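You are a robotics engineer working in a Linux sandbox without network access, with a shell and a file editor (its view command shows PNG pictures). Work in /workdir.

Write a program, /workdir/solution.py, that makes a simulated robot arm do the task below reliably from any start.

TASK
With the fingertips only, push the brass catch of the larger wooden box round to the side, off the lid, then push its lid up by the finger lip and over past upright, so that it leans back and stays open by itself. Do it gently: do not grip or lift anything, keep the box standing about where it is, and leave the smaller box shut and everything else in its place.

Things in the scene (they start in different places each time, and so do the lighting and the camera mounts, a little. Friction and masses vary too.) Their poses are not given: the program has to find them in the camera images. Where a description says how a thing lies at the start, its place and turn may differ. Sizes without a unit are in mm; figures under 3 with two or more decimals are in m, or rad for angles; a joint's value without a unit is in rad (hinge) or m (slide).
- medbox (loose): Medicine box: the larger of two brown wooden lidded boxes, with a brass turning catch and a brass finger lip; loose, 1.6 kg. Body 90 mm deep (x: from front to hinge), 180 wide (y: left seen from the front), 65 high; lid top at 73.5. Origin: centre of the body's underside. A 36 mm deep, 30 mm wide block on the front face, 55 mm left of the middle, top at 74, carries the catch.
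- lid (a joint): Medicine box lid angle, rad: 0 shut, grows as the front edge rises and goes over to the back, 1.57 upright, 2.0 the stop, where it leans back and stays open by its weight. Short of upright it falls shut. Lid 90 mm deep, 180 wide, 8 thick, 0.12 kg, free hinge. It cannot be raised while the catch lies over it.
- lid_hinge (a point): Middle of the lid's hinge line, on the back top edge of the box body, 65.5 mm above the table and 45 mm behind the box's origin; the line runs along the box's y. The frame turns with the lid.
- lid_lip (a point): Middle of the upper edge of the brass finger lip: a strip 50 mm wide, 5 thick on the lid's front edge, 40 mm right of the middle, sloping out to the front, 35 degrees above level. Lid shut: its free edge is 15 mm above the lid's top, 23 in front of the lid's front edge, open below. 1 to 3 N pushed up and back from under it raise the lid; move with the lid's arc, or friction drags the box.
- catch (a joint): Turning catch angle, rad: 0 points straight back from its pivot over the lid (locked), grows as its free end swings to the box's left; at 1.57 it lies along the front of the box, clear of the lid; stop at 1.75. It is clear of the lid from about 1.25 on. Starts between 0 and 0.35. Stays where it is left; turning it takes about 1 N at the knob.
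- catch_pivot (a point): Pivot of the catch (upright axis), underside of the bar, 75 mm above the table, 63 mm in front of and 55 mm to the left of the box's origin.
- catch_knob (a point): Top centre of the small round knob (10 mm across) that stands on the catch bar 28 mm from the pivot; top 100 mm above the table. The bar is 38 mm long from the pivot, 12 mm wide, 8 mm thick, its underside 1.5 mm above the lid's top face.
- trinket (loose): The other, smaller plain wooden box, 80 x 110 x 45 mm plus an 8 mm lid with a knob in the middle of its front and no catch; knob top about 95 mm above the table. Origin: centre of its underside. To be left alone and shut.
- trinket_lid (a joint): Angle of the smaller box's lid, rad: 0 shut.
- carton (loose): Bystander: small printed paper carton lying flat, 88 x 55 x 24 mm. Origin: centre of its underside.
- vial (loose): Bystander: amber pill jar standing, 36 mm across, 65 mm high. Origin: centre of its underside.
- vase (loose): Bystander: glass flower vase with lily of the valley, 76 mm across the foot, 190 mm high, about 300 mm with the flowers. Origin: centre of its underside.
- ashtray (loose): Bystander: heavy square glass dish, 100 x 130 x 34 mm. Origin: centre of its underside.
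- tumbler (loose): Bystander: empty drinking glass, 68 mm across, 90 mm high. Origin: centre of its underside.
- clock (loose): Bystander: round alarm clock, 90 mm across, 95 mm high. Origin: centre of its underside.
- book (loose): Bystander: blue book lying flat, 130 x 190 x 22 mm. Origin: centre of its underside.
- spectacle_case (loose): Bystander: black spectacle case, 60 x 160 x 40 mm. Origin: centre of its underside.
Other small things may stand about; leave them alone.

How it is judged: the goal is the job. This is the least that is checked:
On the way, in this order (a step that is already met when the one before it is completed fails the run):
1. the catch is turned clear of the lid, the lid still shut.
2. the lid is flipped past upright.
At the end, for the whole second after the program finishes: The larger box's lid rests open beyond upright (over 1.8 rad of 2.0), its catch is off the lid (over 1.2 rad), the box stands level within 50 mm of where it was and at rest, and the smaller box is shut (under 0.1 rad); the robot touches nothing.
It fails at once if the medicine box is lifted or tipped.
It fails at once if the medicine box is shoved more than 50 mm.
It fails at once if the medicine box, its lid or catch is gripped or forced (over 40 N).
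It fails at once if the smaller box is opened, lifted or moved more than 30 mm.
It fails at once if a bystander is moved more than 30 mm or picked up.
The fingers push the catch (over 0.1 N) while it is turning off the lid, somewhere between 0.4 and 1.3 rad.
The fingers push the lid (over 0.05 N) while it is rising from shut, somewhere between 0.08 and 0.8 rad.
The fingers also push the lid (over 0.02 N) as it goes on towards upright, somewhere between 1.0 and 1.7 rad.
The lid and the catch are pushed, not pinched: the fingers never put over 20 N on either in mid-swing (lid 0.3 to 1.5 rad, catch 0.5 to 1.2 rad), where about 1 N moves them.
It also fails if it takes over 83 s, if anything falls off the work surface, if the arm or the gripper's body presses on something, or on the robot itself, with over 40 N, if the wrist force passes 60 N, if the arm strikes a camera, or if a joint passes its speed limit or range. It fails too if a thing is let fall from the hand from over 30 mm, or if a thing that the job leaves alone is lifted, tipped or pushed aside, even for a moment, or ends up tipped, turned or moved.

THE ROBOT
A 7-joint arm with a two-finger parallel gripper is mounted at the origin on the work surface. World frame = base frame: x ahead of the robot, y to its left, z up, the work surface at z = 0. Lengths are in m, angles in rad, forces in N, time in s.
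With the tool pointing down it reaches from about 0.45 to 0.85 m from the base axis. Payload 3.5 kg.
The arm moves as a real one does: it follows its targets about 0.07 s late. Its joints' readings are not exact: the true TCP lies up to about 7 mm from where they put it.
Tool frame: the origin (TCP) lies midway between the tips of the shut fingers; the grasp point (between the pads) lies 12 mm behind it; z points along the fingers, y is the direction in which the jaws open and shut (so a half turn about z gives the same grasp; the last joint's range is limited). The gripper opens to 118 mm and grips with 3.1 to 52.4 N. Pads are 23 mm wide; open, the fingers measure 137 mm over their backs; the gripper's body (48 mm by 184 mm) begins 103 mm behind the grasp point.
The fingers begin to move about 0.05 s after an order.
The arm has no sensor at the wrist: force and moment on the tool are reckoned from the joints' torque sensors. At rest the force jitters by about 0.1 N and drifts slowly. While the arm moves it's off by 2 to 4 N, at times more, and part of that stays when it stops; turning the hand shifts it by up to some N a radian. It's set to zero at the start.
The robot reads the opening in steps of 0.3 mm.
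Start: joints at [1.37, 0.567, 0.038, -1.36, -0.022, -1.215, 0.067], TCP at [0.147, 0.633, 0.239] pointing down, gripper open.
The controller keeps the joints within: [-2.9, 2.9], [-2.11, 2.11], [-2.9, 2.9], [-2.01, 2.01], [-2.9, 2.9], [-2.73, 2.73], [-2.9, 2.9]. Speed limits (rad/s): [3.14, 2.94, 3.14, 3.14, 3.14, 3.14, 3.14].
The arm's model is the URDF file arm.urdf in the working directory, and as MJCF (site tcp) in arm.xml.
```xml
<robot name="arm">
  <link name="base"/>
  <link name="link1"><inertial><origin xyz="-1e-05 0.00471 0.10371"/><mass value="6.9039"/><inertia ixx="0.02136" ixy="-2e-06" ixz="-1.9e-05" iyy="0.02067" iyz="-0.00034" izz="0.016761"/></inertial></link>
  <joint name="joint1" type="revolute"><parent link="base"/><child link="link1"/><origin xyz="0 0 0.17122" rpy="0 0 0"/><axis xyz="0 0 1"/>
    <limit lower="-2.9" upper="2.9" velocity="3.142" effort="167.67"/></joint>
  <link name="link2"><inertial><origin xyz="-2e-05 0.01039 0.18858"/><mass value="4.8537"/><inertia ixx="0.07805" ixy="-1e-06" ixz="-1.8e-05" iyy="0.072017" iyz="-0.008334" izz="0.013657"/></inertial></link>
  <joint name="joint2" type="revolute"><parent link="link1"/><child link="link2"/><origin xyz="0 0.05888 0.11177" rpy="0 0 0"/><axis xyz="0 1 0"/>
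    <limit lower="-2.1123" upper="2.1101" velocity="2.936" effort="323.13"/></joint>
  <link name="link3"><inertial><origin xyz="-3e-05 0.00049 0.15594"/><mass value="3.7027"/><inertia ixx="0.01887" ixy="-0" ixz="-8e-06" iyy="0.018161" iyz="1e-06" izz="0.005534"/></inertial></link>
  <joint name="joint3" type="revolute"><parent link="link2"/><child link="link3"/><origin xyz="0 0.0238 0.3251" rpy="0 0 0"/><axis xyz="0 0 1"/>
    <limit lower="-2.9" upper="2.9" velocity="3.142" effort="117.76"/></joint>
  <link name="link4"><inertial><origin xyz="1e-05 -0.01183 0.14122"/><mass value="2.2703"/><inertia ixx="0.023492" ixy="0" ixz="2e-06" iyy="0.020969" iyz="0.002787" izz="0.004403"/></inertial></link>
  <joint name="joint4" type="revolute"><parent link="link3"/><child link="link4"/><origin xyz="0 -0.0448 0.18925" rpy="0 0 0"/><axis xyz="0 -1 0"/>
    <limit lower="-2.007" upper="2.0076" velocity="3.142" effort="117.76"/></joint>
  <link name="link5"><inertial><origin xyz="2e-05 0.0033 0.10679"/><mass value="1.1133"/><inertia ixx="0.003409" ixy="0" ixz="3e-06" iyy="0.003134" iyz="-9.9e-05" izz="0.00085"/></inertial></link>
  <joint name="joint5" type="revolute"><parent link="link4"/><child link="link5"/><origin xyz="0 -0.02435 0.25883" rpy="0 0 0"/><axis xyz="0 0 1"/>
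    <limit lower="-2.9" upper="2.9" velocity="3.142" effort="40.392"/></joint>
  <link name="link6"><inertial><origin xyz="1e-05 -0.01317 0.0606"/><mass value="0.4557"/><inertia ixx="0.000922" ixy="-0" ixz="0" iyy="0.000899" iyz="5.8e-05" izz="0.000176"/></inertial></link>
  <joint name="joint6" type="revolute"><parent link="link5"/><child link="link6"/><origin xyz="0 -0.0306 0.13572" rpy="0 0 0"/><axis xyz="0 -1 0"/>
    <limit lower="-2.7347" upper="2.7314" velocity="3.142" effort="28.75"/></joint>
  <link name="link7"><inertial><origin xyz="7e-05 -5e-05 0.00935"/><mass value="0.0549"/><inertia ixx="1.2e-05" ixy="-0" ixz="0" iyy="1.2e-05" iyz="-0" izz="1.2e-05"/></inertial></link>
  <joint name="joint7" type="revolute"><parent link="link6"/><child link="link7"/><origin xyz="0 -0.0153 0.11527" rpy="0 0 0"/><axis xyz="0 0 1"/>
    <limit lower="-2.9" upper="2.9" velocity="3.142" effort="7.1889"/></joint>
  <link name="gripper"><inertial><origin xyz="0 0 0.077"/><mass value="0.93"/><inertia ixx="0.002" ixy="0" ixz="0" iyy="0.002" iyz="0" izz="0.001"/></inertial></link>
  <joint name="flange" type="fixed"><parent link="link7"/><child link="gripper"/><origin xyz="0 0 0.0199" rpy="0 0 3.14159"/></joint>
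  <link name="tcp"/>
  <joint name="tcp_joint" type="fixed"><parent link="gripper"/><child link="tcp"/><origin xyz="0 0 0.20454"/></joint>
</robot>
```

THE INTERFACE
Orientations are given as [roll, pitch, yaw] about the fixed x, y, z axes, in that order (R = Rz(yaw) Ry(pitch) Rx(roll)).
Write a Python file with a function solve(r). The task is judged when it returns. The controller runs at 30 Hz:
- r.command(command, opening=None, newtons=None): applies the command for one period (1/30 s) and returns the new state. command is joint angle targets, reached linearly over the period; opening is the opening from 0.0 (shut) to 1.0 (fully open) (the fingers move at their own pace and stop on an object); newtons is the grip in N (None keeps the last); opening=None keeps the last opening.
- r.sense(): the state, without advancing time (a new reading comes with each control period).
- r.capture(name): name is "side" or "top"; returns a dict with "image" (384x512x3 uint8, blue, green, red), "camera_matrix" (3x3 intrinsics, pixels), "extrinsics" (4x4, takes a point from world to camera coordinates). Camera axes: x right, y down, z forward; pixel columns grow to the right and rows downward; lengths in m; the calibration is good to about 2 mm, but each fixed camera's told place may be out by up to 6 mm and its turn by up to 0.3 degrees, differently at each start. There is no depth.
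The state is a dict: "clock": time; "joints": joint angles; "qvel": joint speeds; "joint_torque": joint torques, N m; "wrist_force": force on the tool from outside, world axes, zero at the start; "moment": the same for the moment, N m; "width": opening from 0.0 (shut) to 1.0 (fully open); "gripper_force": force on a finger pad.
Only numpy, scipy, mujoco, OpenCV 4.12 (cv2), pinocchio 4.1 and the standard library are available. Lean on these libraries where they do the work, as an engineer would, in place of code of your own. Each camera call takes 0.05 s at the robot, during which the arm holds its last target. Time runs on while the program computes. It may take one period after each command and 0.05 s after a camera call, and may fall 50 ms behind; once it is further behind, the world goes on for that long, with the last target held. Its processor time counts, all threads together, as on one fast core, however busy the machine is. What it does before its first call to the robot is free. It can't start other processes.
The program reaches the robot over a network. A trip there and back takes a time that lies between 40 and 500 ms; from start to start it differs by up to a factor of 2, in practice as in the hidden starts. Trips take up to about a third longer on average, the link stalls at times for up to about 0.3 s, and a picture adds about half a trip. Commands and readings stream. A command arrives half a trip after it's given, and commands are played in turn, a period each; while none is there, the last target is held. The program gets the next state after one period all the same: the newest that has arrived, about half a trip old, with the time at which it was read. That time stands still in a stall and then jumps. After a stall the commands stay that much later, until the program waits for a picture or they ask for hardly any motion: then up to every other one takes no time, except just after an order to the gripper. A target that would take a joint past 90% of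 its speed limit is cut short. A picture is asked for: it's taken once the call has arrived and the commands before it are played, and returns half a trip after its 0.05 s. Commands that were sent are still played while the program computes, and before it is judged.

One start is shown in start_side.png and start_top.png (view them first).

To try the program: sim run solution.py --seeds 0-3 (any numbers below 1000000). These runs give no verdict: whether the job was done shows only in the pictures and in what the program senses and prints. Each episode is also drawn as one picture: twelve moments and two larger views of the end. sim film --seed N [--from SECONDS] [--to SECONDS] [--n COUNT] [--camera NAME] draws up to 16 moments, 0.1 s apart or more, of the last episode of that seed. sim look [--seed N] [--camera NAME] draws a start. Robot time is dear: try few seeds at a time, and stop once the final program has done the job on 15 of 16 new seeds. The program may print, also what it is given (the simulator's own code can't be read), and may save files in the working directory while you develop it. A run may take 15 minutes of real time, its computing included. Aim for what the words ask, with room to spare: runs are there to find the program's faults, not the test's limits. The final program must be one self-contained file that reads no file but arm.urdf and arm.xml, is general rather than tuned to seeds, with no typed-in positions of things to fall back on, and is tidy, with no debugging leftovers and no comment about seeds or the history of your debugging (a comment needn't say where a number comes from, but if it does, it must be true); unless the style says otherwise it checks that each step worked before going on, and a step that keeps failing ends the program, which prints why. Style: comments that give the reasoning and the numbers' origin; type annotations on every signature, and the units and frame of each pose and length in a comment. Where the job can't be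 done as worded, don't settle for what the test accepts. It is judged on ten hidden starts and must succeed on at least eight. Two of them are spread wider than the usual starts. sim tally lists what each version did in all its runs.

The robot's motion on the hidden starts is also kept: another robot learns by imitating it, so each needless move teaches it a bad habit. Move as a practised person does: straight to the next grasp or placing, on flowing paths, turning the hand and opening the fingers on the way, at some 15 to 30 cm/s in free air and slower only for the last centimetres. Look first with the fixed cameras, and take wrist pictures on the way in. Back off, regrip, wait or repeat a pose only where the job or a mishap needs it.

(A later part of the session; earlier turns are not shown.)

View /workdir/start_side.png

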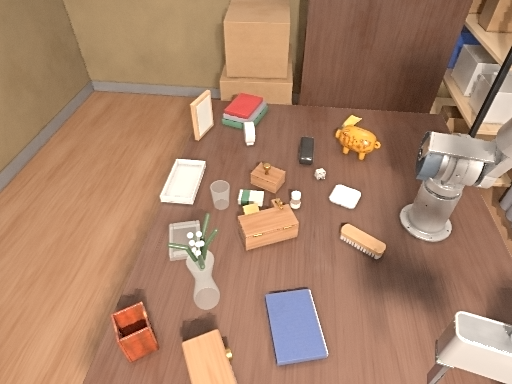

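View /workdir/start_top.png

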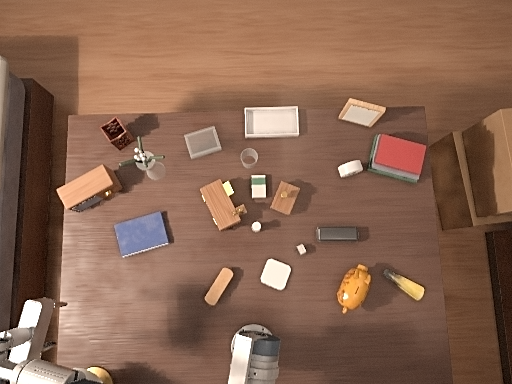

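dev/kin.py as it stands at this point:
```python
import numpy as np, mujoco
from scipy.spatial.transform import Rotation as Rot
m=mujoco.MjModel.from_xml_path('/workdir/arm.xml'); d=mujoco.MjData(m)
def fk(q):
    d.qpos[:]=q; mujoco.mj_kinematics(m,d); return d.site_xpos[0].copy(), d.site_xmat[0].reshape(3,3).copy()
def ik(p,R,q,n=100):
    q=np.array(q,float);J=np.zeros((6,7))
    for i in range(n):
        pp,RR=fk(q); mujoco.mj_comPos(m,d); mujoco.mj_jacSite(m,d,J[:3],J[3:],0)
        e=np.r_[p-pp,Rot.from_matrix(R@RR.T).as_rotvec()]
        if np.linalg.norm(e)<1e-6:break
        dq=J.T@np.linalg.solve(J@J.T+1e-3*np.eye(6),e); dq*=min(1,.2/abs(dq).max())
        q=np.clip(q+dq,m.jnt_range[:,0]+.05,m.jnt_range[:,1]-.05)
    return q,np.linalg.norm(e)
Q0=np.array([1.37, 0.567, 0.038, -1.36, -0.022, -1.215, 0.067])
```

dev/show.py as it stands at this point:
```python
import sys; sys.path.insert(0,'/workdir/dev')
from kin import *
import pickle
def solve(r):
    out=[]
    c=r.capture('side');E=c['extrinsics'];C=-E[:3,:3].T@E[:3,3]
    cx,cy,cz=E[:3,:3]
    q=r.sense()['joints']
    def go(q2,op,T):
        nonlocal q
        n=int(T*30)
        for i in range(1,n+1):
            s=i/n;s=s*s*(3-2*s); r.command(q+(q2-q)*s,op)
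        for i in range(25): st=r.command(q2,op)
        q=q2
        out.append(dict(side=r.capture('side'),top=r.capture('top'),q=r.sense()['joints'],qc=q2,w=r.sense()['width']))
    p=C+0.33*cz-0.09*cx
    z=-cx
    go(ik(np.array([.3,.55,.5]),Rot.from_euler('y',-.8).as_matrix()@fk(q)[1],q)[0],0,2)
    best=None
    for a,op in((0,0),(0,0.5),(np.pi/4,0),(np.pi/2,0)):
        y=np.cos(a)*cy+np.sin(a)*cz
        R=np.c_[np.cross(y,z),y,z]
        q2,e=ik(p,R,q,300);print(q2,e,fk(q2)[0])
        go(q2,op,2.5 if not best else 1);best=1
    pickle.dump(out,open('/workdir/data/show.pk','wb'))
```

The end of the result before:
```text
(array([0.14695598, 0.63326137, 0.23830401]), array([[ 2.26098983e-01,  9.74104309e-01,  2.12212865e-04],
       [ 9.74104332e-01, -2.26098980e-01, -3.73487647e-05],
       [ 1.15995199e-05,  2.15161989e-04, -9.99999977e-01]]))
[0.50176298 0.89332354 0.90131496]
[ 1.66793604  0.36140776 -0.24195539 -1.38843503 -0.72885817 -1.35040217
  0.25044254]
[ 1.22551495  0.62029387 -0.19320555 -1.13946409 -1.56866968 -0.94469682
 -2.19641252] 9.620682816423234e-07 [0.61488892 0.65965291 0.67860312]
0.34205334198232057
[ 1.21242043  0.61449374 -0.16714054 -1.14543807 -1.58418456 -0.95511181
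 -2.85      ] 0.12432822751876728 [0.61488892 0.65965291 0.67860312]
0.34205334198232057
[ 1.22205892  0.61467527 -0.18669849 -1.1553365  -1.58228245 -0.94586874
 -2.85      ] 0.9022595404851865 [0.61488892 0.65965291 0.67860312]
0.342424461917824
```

```bash
cd /workdir; sed -i 's|((0,0),(0,0.5),(np.pi/4,0),(np.pi/2,0))|((0,0),(0,0.5),(-np.pi/4,0),(-np.pi/2,0),(-np.pi,0))|' dev/show.py; sim run dev/show.py --seeds 0; python3 -c "
import pickle,cv2,numpy as np
o=pickle.load(open('data/show.pk','rb'))
for x in o: print(x['q']-x['qc'],x['w'])
ims=[cv2.resize(x['side']['image'][60:330,:220],None,fx=2.5,fy=2.5,interpolation=cv2.INTER_CUBIC) for x in o]+[np.zeros((675,550,3),'u1')]
cv2.imwrite('pics/show.png',np.vstack([np.hstack(ims[:3]),np.hstack(ims[3:])]))"; ls pics
```

View /workdir/pics/show.png

```text
seed 0: ran (21.08 s)
  peaks (forces smoothed over 0.04 s; joint_speed as a share of its limit): {'wrist_N': 1.15, 'joint_speed': 0.75}
  printed:
    [ 1.22515649  0.6201463  -0.19248598 -1.1395723  -1.56906277 -0.94498821
     -2.19640776] 9.408766587821728e-07 [0.61488869 0.65965229 0.67860258]
    [ 1.22515649  0.6201463  -0.19248598 -1.1395723  -1.56906277 -0.94498821
     -2.19640776] 9.408766587821728e-07 [0.61488869 0.65965229 0.67860258]
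    [ 1.22691895  0.62087574 -0.19602657 -1.13903512 -1.56712325 -0.94355428
     -1.41103853] 5.194793360744418e-08 [0.61488893 0.65965295 0.67860315]
    [ 1.22887117  0.62168789 -0.19995575 -1.13844462 -1.56496746 -0.94196125
     -0.62567164] 5.23384637794598e-08 [0.61488893 0.65965295 0.67860315]
    [ 1.23390083  0.62380963 -0.2101153  -1.13692102 -1.55936122 -0.93783535
      0.9450266 ] 4.974224688050419e-08 [0.61488893 0.65965295 0.67860315]
seed 0 drawn, picture: /workdir/pics/film_27_0.png
1 run
[ 8.50556857e-05 -8.15369677e-05 -1.99739151e-05  4.48303767e-06
  9.42091842e-05 -3.84411329e-04 -5.53153830e-06] 0.002908751696065129
[-3.92544855e-05 -1.67025039e-06 -2.86060713e-06 -9.39198446e-06
 -5.54410654e-05 -1.54426402e-05  3.82667274e-06] 0.002908751696065129
[-4.58079265e-05  5.28266101e-06  2.17818901e-06 -6.63722445e-06
 -5.74052302e-05  8.72963689e-06  3.91659407e-06] 0.5003052917232022
[ 9.09686267e-05  3.27688199e-04  9.07066406e-05  6.57257943e-04
 -4.12258605e-05  8.49492605e-04 -9.67734785e-05] 0.002908751696065129
[ 6.40490102e-05  5.17474882e-04 -1.84626421e-04  6.23280564e-05
  7.51451566e-06  4.03055157e-04  1.53748083e-04] 0.002908751696065129
[ 9.02750309e-06  3.20593466e-04  1.81206786e-06  9.29566482e-06
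  1.74960494e-05 -6.13871339e-06 -2.17958962e-06] 0.002908751696065129
film_27_0.png
look_1.png
m_side0.png
m_side1.png
m_top0.png
m_top1.png
Traceback (most recent call last):
  File "<string>", line 6, in <module>
    cv2.imwrite('pics/show.png',np.vstack([np.hstack(ims[:3]),np.hstack(ims[3:])]))
                                ~~~~~~~~~^^^^^^^^^^^^^^^^^^^^^^^^^^^^^^^^^^^^^^^^^
ValueError: all the input array dimensions except for the concatenation axis must match exactly, but along dimension 1, the array at index 0 has size 1650 and the array at index 1 has size 2200
```

```text
The path /workdir/pics/show.png does not exist. Please provide a valid path.
```

```bash
cd /workdir; python3 -c "
import pickle,cv2,numpy as np
o=pickle.load(open('data/show.pk','rb'))
ims=[cv2.resize(x['side']['image'][60:330,:220],None,fx=2.5,fy=2.5,interpolation=cv2.INTER_CUBIC) for x in o]
cv2.imwrite('pics/show.png',np.vstack([np.hstack(ims[:3]),np.hstack(ims[3:])]))"
```

View /workdir/pics/show.png

View /workdir/pics/film_27_0.png

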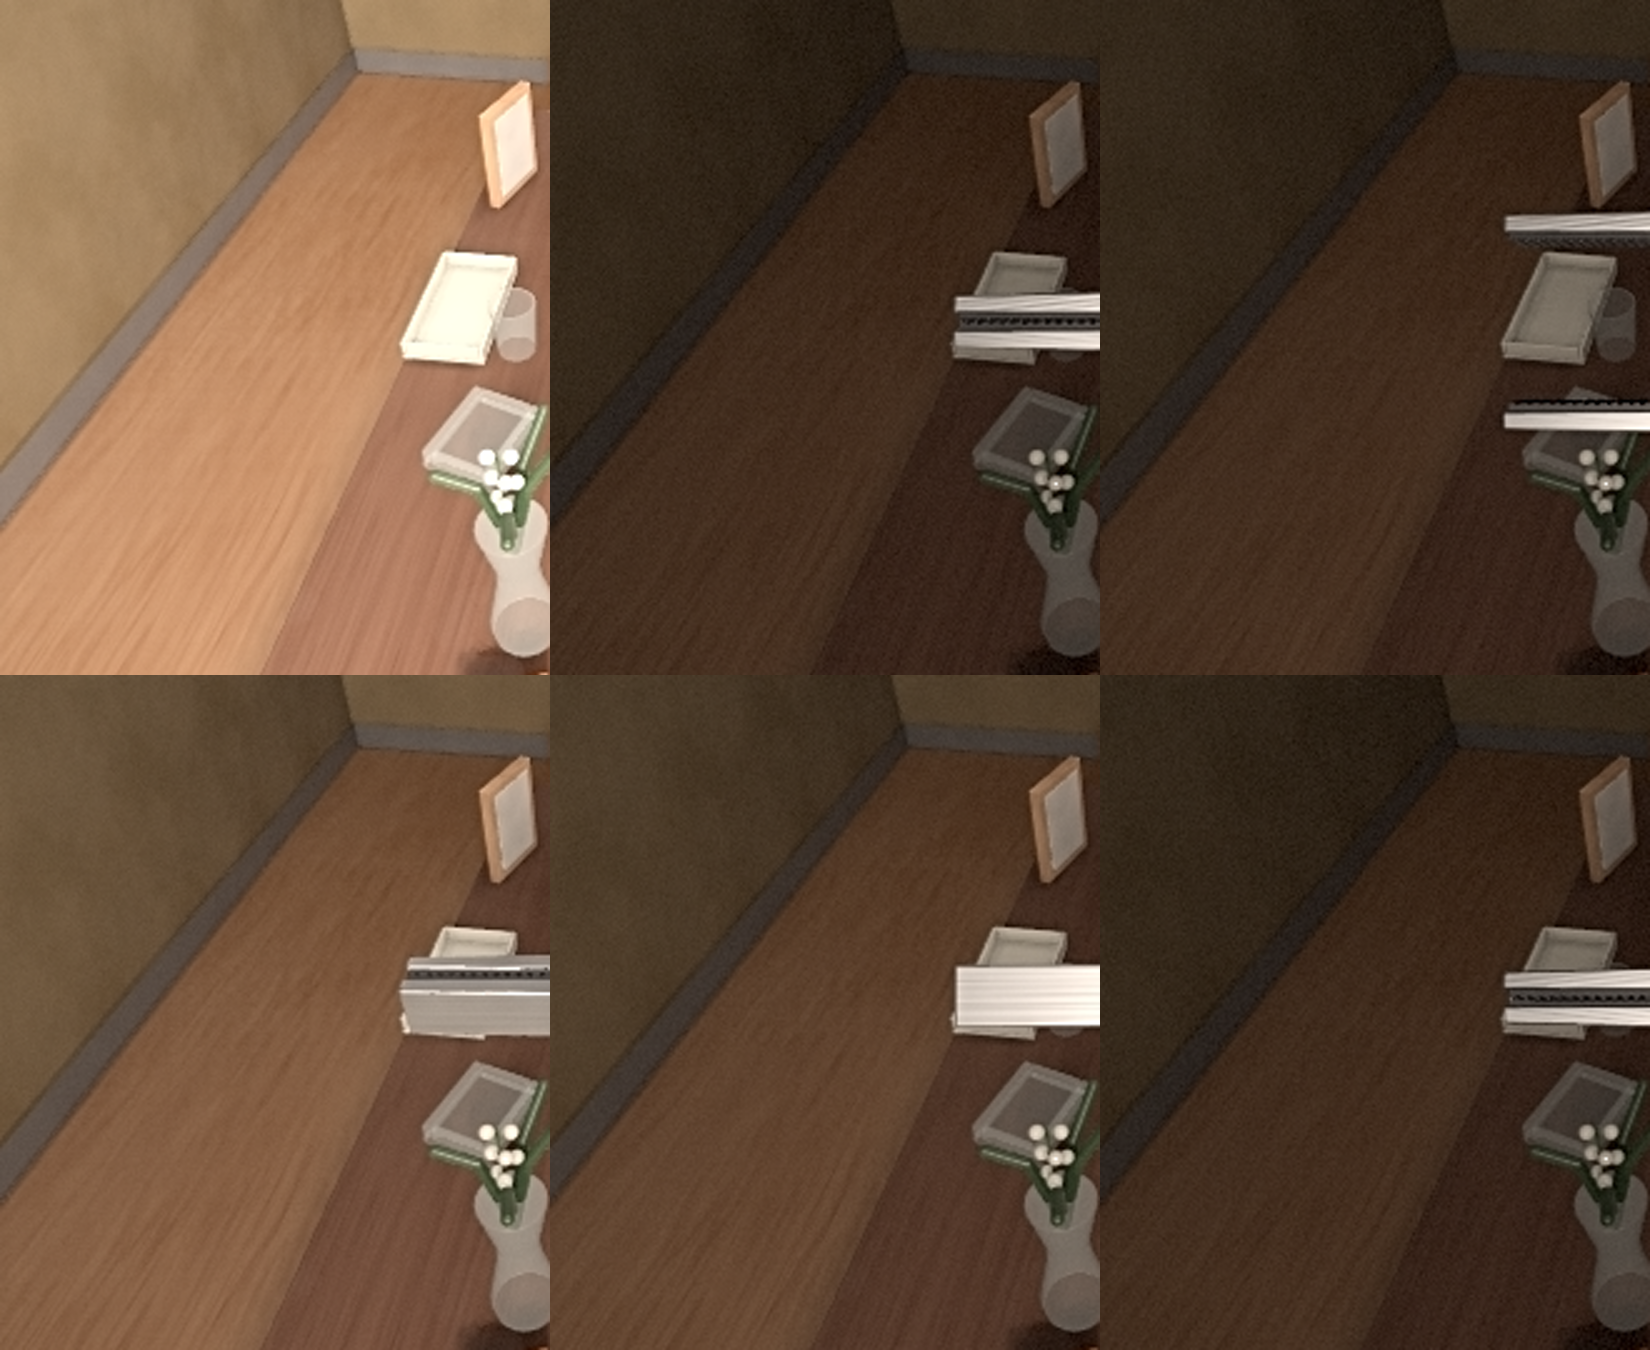

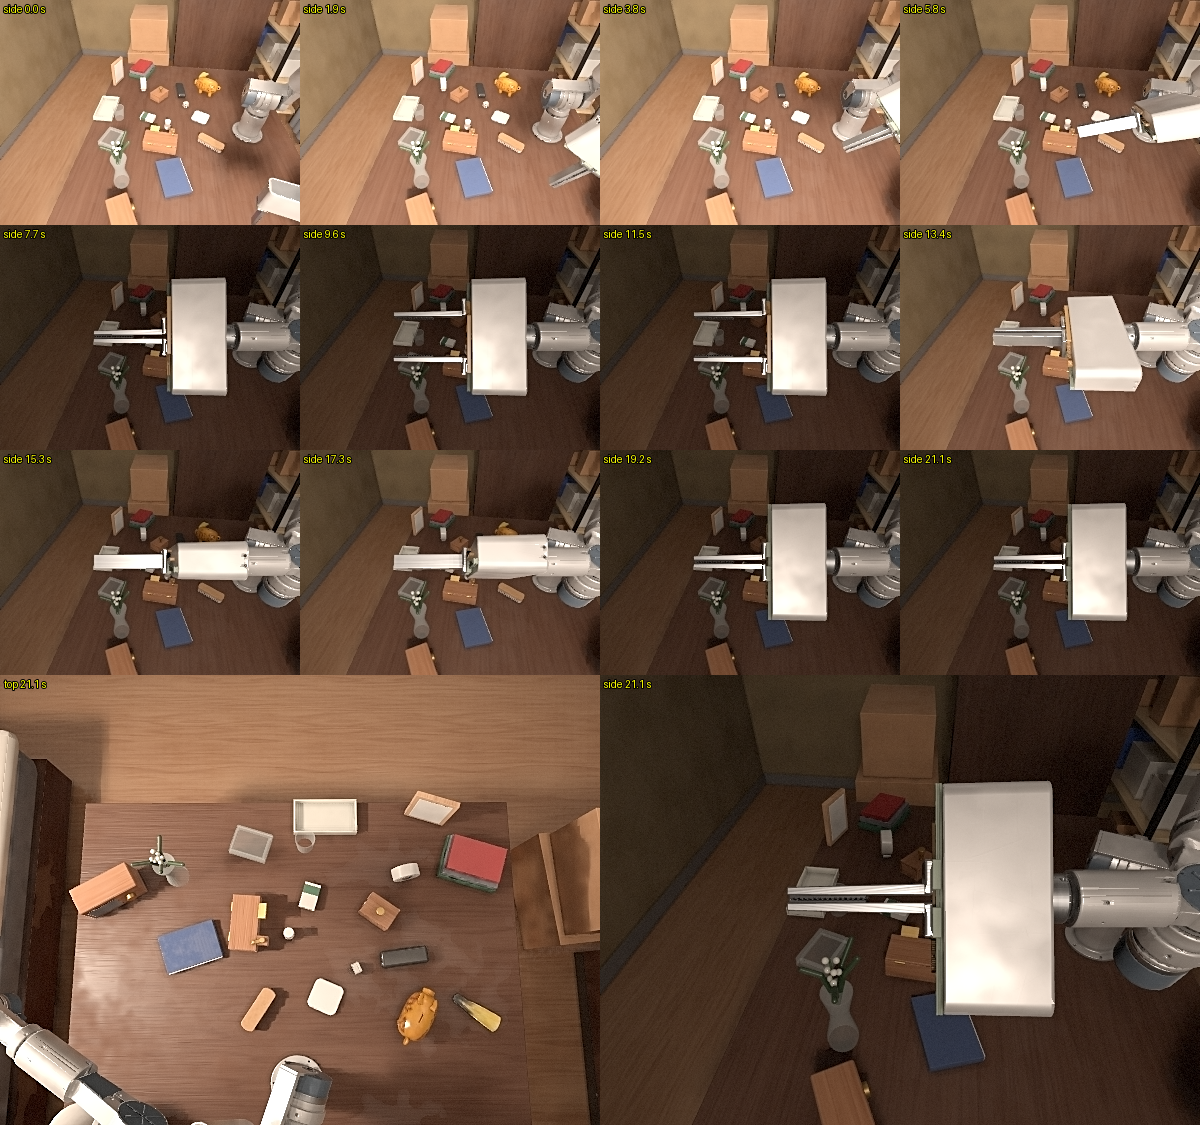

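```bash
cd /workdir; cat > dev/ov.py <<'E'
from kin import *
import pickle,cv2,itertools
o=pickle.load(open('../data/show.pk','rb'))
ims=[]
for x in (o[1],o[4],o[3],o[5]):
    c=x['side'];p,R=fk(x['q']);im=cv2.resize(c['image'],None,fx=3,fy=3,interpolation=cv2.INTER_CUBIC)
    for lo,hi in(((-.0115,-.0095,-.108),(.0115,.0095,0)),((-.024,-.092,-.188),(.024,.092,-.115))):
        V=np.array(list(itertools.product(*zip(lo,hi))));W=V@R.T+p;P=(W@c['extrinsics'][:3,:3].T+c['extrinsics'][:3,3])@c['camera_matrix'].T;P=(P[:,:2]/P[:,2:]+.5)*3-.5
        for i in range(8):
            for b in(1,2,4):
                if not i&b: cv2.line(im,tuple(P[i].round().astype(int)),tuple(P[i|b].round().astype(int)),(0,255,0),1)
    ims.append(im[240:900,450:1350])
cv2.imwrite('../pics/show.png',np.vstack([np.hstack(ims[:2]),np.hstack(ims[2:])]))
ims=[]
for s,(u,v) in ((0,(277,243)),(2,(265,268)),(4,(257,240)),(6,(267,270)),(8,(245,237)),(5,(268,165))):
    im=pickle.load(open(f'../data/s{s}.pk','rb'))['side']['image']
    ims.append(cv2.resize(im[v-42:v+42,u-42:u+42],None,fx=7,fy=7,interpolation=cv2.INTER_CUBIC))
cv2.imwrite('../pics/z.png',np.vstack([np.hstack(ims[:3]),np.hstack(ims[3:])]))
E
cd dev; python3 ov.py
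```

View /workdir/pics/show.png

View /workdir/pics/z.png

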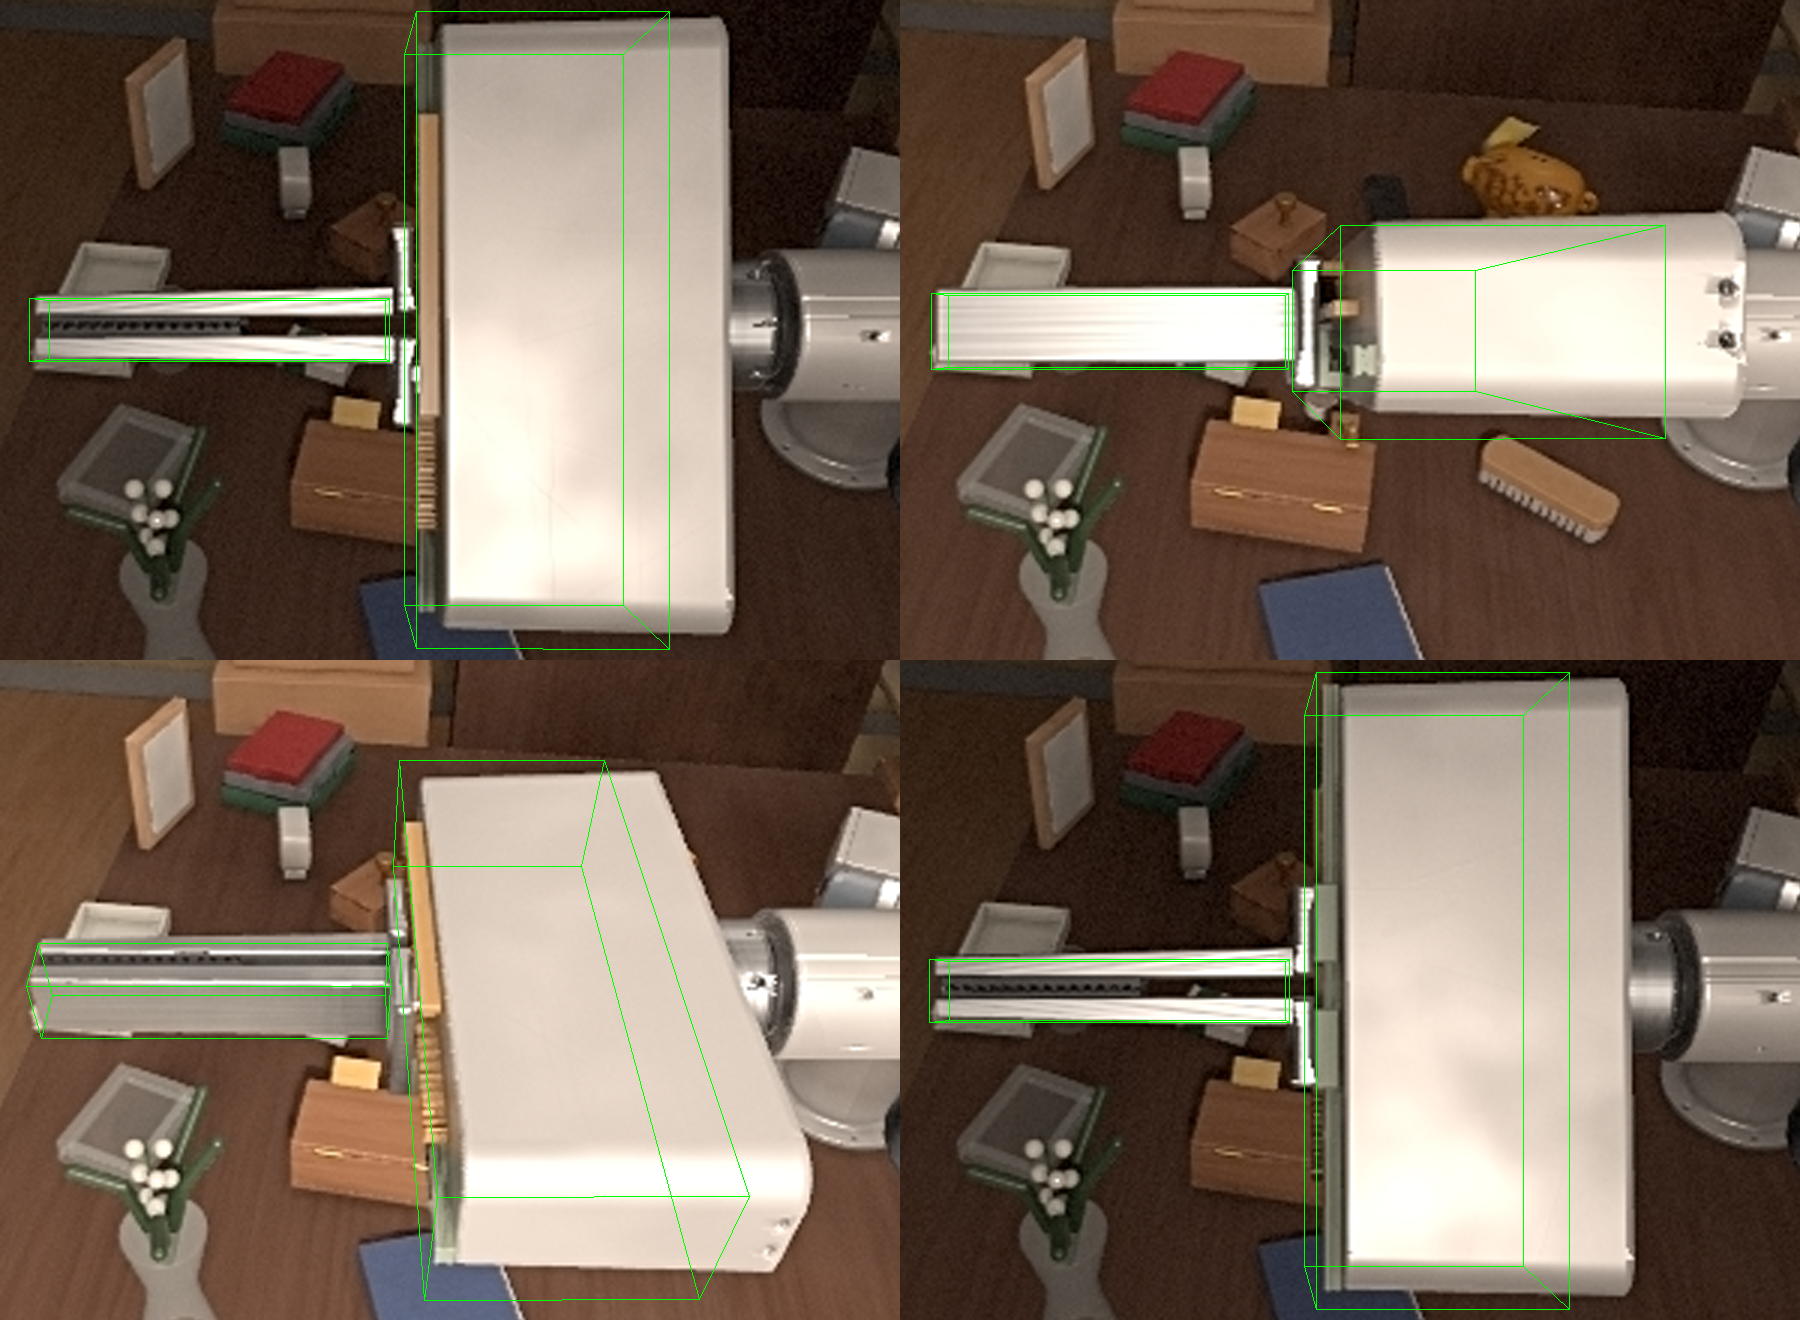

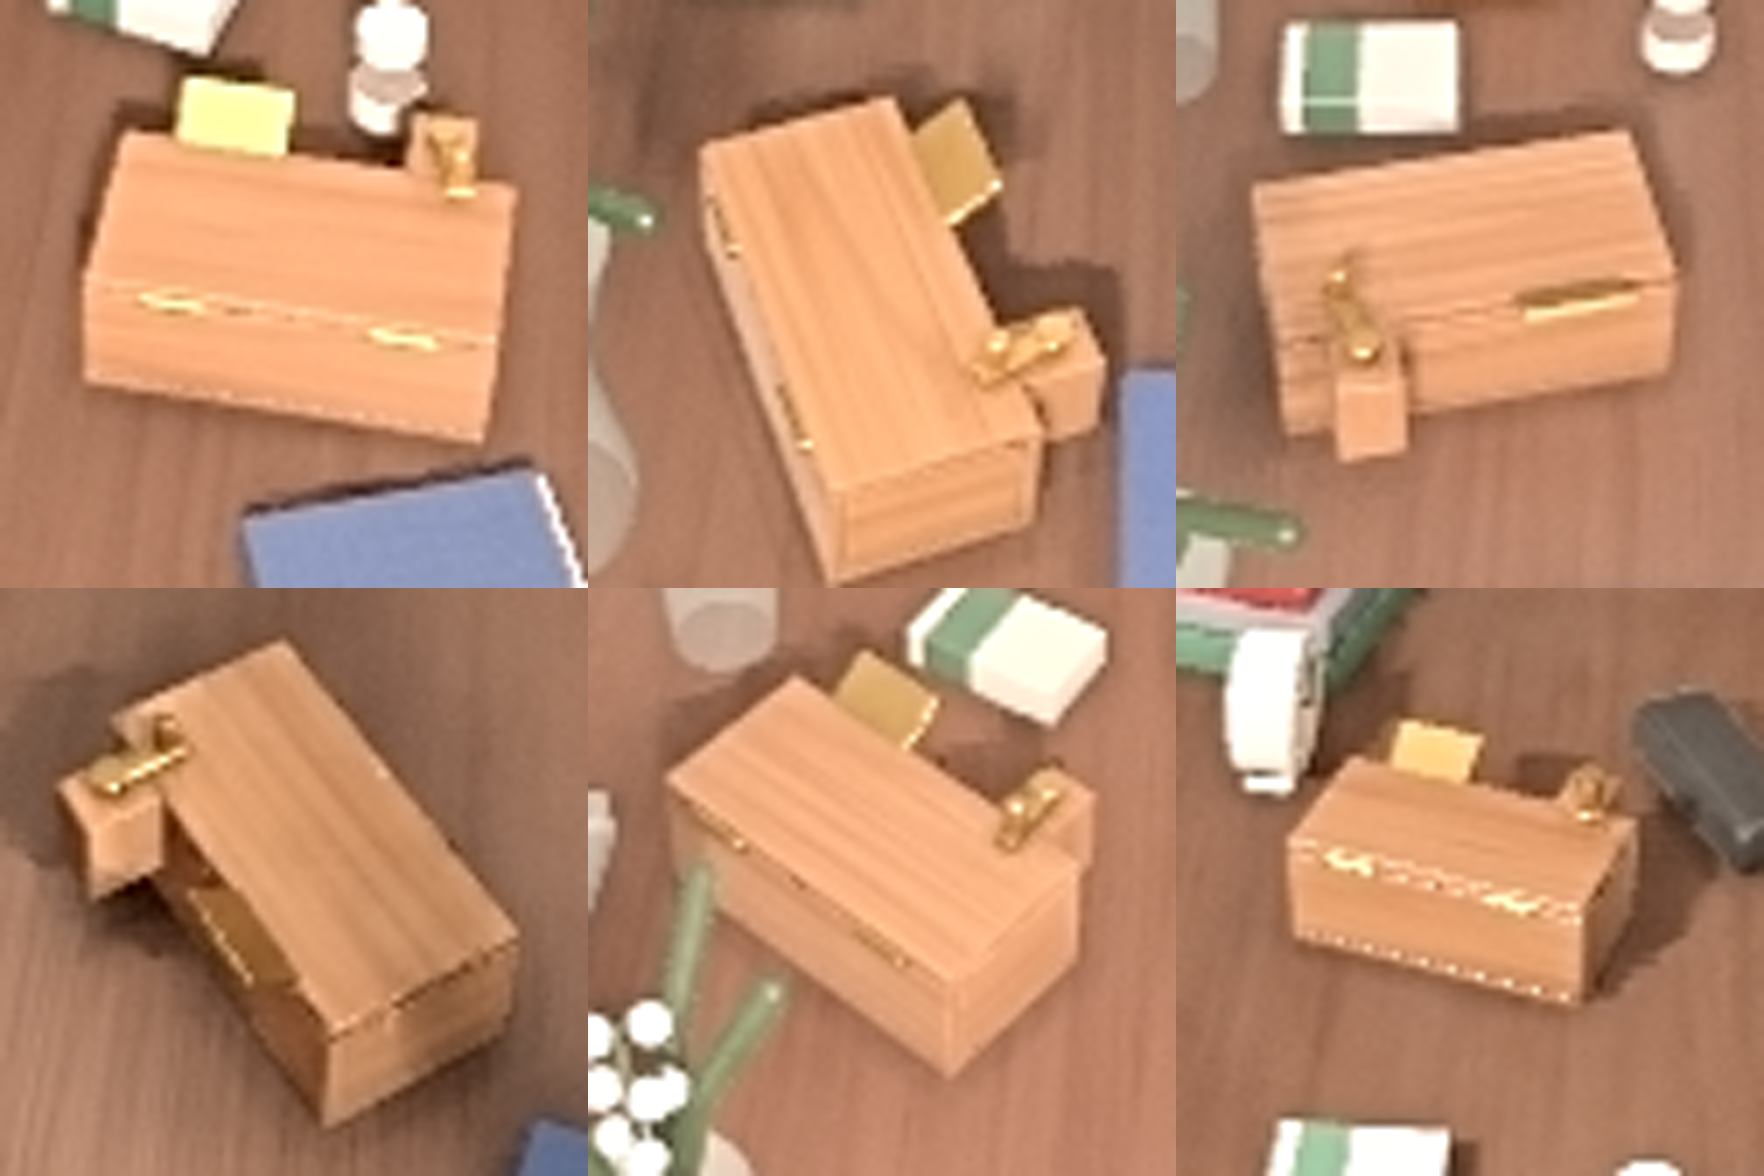

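```bash
cd /workdir/dev; cat > vis.py <<'E'
import numpy as np, cv2, itertools
from scipy.spatial.transform import Rotation
from scipy.optimize import minimize
cv2.setNumThreads(1)
def cuboid(x,y,z): return np.array(list(itertools.product(x,y,z)),float)
def rot(a,t): return Rotation.from_euler(a,t).as_matrix()
BODY=cuboid((-.045,.045),(-.09,.09),(0,.0735))
BLOCK=cuboid((-.081,-.045),(.04,.07),(.04,.074))
LIP=cuboid((0,.028),(-.025,.025),(-.005,0))@rot('y',np.radians(35)).T+[-.068,-.04,.0885]
class View:
    def __init__(s,c):
        s.img=c['image'].astype(np.float32); s.P=c['camera_matrix']@c['extrinsics'][:3]
    def project(s,p):
        h=p@s.P[:,:3].T+s.P[:,3]; return h[...,:2]/h[...,2:]
def sample(im,uv):
    uv=uv.astype(np.float32)
    return cv2.remap(im,uv.reshape(-1,uv.shape[-2],2),None,cv2.INTER_LINEAR,borderMode=cv2.BORDER_REPLICATE).reshape(uv.shape[:-1]+im.shape[2:])
def outline(v,parts):
    hulls=[cv2.convexHull(v.project(p).astype(np.float32))[:,0] for p in parts]
    P,N=[],[];HN=[]
    for h in hulls:
        e=np.roll(h,-1,0)-h;L=np.linalg.norm(e,axis=1);n=np.c_[e[:,1],-e[:,0]]/L[:,None]
        cum=np.r_[0,np.cumsum(L)];s=np.arange(.5,cum[-1],1.);k=np.searchsorted(cum,s)-1
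        P.append(h[k]+e[k]*((s-cum[k])/L[k])[:,None]);N.append(n[k]);HN.append((n,(n*h).sum(1)))
    keep=[np.all([((p+n)@hn.T-d).max(1)>0.3 for j,(hn,d) in enumerate(HN) if j!=i]+[np.ones(len(p),bool)],0) for i,(p,n) in enumerate(zip(P,N))]
    return np.vstack([p[k] for p,k in zip(P,keep)]),np.vstack([n[k] for n,k in zip(N,keep)])
def steps(F,p,n,shifts,scale):
    q=p[None]+shifts[:,None]
    return np.tanh((sample(F,q-.8*n)-sample(F,q+.8*n))/scale)
def grid(r,n): 
    a=np.linspace(-r,r,n);return np.stack(np.meshgrid(a,a),-1).reshape(-1,2)
def align(F,p,n,r,scale):
    g=grid(r,2*r+1);s=g[steps(F,p,n,g,scale).mean(1).argmax()]
    for rr in(.75,.2):
        g=s+grid(rr,5);w=steps(F,p,n,g,scale);k=w.mean(1).argmax();s=g[k]
    return s,w[k]
def wood(v): return cv2.GaussianBlur(v.img[...,2]-v.img[...,0],(0,0),.6)
def place(parts,b): 
    R=rot('z',b[2]);return [p@R.T+[b[0],b[1],0] for p in parts]
def coarse(v):
    c=.005;xs=np.arange(.25,1.0,c);ys=np.arange(-.65,.65,c)
    X,Y=np.meshgrid(xs,ys);F=sample(wood(v),v.project(np.stack([X,Y,np.full_like(X,.0735)],-1)))
    yaws=np.arange(0,2*np.pi,np.pi/24);S=[]
    for a in yaws:
        t=np.zeros((53,53),np.uint8)
        for p in place([BODY,BLOCK,LIP],(0,0,a)): cv2.fillConvexPoly(t,cv2.convexHull(np.int32((p[:,:2]/c+26)*16)),1,shift=4)
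        ring=cv2.dilate(t,np.ones((7,7)))-t;inner=t-cv2.erode(t,np.ones((7,7)))
        S.append(cv2.filter2D(F,-1,np.float32(inner/inner.sum()-ring/ring.sum())))
    S=np.array(S);best=S.max(0);best[np.hypot(X,Y)>.9]=0;out=[]
    for k in range(3):
        i=np.unravel_index(best.argmax(),best.shape);out.append((X[i],Y[i],yaws[S[:,i[0],i[1]].argmax()],best[i]));best[np.hypot(X-X[i],Y-Y[i])<.08]=0
    return out
def refine(views,b):
    Fs=[wood(v) for v in views]
    def ev(a,r):
        res=[align(F,*outline(v,place([BODY,BLOCK,LIP],(b[0],b[1],a))),r,25.) for v,F in zip(views,Fs)]
        return np.mean([w.mean() for s,w in res]),a,res
    best=max((ev(b[2]+d,5) for d in(-.06,0,.06)),key=lambda t:t[0])
    for st in(.03,.015):
        best=max([best]+[ev(best[1]+d,5) for d in(-st,st)],key=lambda t:t[0])
    return best
if __name__=='__main__':
    import pickle,time
    ims=[];B=[]
    for s in range(24):
        d=pickle.load(open(f'../data/s{s}.pk','rb'));V=[View(d['top']),View(d['side'])];t=time.time()
        cs=coarse(V[0]);t1=time.time()-t
        R=[(refine(V,(c[0],c[1],c[2]+f)),c) for c in cs for f in(0,np.pi)]
        (sc,a,res),c=max(R,key=lambda t:t[0][0])
        print(s,np.round(c,3),round(a,3),np.round([x[3] for x in cs]),np.round([r[0][0] for r in R],2),[(np.round(x[0],1),round(float(x[1].mean()),2)) for x in res],round(t1,2),round(time.time()-t,2))
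        for v,(sh,w) in zip(V,res):
            p,n=outline(v,place([BODY,BLOCK,LIP],(c[0],c[1],a)));p=p+sh;o=np.int32(p.mean(0))-40
            im=cv2.resize(v.img[o[1]:o[1]+80,o[0]:o[0]+80].astype('u1'),None,fx=3,fy=3,interpolation=cv2.INTER_CUBIC)
            for q in p: im[int((q[1]-o[1]+.5)*3),int((q[0]-o[0]+.5)*3)]=(0,255,0)
            ims.append(im)
    cv2.imwrite('../pics/z.png',np.vstack([np.hstack(ims[i*8:i*8+8]) for i in range(6)]))
E
python3 vis.py
```

View /workdir/pics/z.png

```text
0 [ 0.52   0.175  1.44  33.115] 1.47 [33. 27. 25.] [0.46 0.42 0.23 0.3  0.18 0.22] [(array([0.9, 0.8]), 0.49), (array([ 3.6, -0.6]), 0.43)] 0.12 0.21
1 [ 0.545 -0.23   3.534 32.802] 3.474 [33. 26. 24.] [0.42 0.27 0.19 0.22 0.15 0.16] [(array([ 0.4, -1. ]), 0.48), (array([-1.6, -1.7]), 0.35)] 0.12 0.21
2 [ 0.56   0.3    0.524 35.542] 0.434 [36. 28. 27.] [0.49 0.3  0.24 0.25 0.2  0.15] [(array([ 0. , -0.6]), 0.5), (array([0.2, 0.6]), 0.49)] 0.11 0.2
3 [ 0.56  -0.26   1.178 26.378] 1.163 [26. 24. 22.] [0.39 0.25 0.21 0.29 0.22 0.18] [(array([0.6, 0.1]), 0.41), (array([ 0.6, -1.3]), 0.37)] 0.11 0.19
4 [ 0.565  0.15   4.974 26.513] 4.959 [27. 23. 19.] [0.45 0.31 0.18 0.2  0.19 0.32] [(array([-0.3, -0.6]), 0.4), (array([-1.5,  0.7]), 0.49)] 0.11 0.2
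5 [ 0.57  -0.24   4.451 19.737] 7.532 [20. 20. 16.] [0.16 0.16 0.36 0.37 0.11 0.09] [(array([ 2.5, -2.1]), 0.31), (array([-1.4, -1.4]), 0.43)] 0.11 0.21
6 [ 0.515  0.25   3.796 26.354] 3.781 [26. 26. 24.] [0.42 0.28 0.21 0.14 0.25 0.23] [(array([-0.4, -1.1]), 0.38), (array([-1.6,  1.1]), 0.45)] 0.11 0.21
7 [ 0.54  -0.22   3.796 21.648] 3.796 [26. 22. 21.] [0.14 0.14 0.33 0.21 0.19 0.25] [(array([ 0.3, -0.4]), 0.34), (array([-1.3,  0.3]), 0.31)] 0.11 0.2
8 [ 0.635  0.15   0.916 27.353] 0.901 [27. 26. 22.] [0.38 0.26 0.15 0.14 0.17 0.2 ] [(array([-0.6, -0.4]), 0.4), (array([ 2.2, -1.6]), 0.36)] 0.11 0.2
9 [ 0.49  -0.295  4.189 25.859] 4.264 [26. 22. 20.] [0.41 0.29 0.21 0.21 0.21 0.19] [(array([ 1. , -0.8]), 0.39), (array([-0.2,  2. ]), 0.43)] 0.11 0.2
10 [ 0.615  0.235  0.262 28.461] 0.292 [28. 23. 22.] [0.38 0.25 0.2  0.21 0.2  0.28] [(array([-0.5, -0.7]), 0.44), (array([0.2, 2.3]), 0.32)] 0.12 0.21
11 [ 0.6    0.08   2.749 31.281] 2.779 [31. 27. 25.] [0.39 0.25 0.21 0.11 0.21 0.22] [(array([ 0.5, -0.1]), 0.47), (array([-4. , -1.5]), 0.32)] 0.11 0.21
12 [ 0.49  -0.095  6.152 31.266] 6.152 [31. 25. 22.] [0.51 0.32 0.19 0.26 0.25 0.21] [(array([-0.4, -0.1]), 0.5), (array([-0.9, -0.6]), 0.51)] 0.11 0.19
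13 [ 0.615 -0.24   0.131 20.488] 0.071 [20. 16. 16.] [0.36 0.23 0.14 0.18 0.14 0.14] [(array([ 1.1, -0.2]), 0.35), (array([ 2.9, -1.3]), 0.37)] 0.12 0.21
14 [ 0.525 -0.26   1.833 30.383] 1.878 [30. 19. 17.] [0.42 0.27 0.18 0.19 0.22 0.15] [(array([ 1.7, -0.3]), 0.47), (array([-1.3, -2.3]), 0.37)] 0.11 0.2
15 [ 0.615  0.17   1.833 27.424] 1.758 [27. 23. 21.] [0.41 0.3  0.18 0.13 0.13 0.14] [(array([-0.4, -0.7]), 0.42), (array([ 2.1, -0.6]), 0.4)] 0.11 0.2
16 [ 0.54  -0.175  3.927 28.481] 3.957 [28. 26. 21.] [0.41 0.28 0.18 0.17 0.14 0.13] [(array([ 1.6, -1. ]), 0.42), (array([-4. , -1.7]), 0.41)] 0.11 0.2
17 [ 0.575  0.19   6.152 18.951] 6.242 [21. 20. 19.] [0.14 0.15 0.24 0.33 0.38 0.22] [(array([-0.5, -0.6]), 0.35), (array([-2.6, -2.8]), 0.42)] 0.11 0.19
18 [ 0.54  -0.125  4.974 30.361] 5.019 [30. 24. 21.] [0.49 0.33 0.16 0.24 0.21 0.2 ] [(array([-0.1, -0.1]), 0.49), (array([0.6, 0.9]), 0.5)] 0.11 0.2
19 [ 0.64  -0.185  5.89  29.187] 5.935 [29. 25. 24.] [0.47 0.3  0.21 0.24 0.3  0.28] [(array([-0.4, -1.2]), 0.47), (array([-1.6, -1.3]), 0.47)] 0.11 0.19
20 [ 0.515 -0.2    3.665 28.778] 3.62 [29. 23. 20.] [0.45 0.28 0.22 0.22 0.18 0.18] [(array([-0.1, -0.1]), 0.45), (array([-1.9,  0.5]), 0.46)] 0.11 0.2
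21 [ 0.63   0.155  2.225 32.941] 2.24 [33. 25. 24.] [0.47 0.31 0.2  0.25 0.26 0.28] [(array([-0.9, -1.4]), 0.48), (array([ 4.3, -0.5]), 0.47)] 0.11 0.19
22 [ 0.555 -0.08   3.142 26.769] 3.127 [27. 25. 22.] [0.41 0.23 0.19 0.21 0.22 0.22] [(array([ 0., -1.]), 0.45), (array([-0.7,  0. ]), 0.37)] 0.11 0.2
23 [ 0.6    0.14   5.236 26.852] 5.311 [27. 21. 20.] [0.38 0.27 0.18 0.21 0.2  0.21] [(array([ 0.4, -1. ]), 0.38), (array([1.5, 0.6]), 0.39)] 0.11 0.2
```

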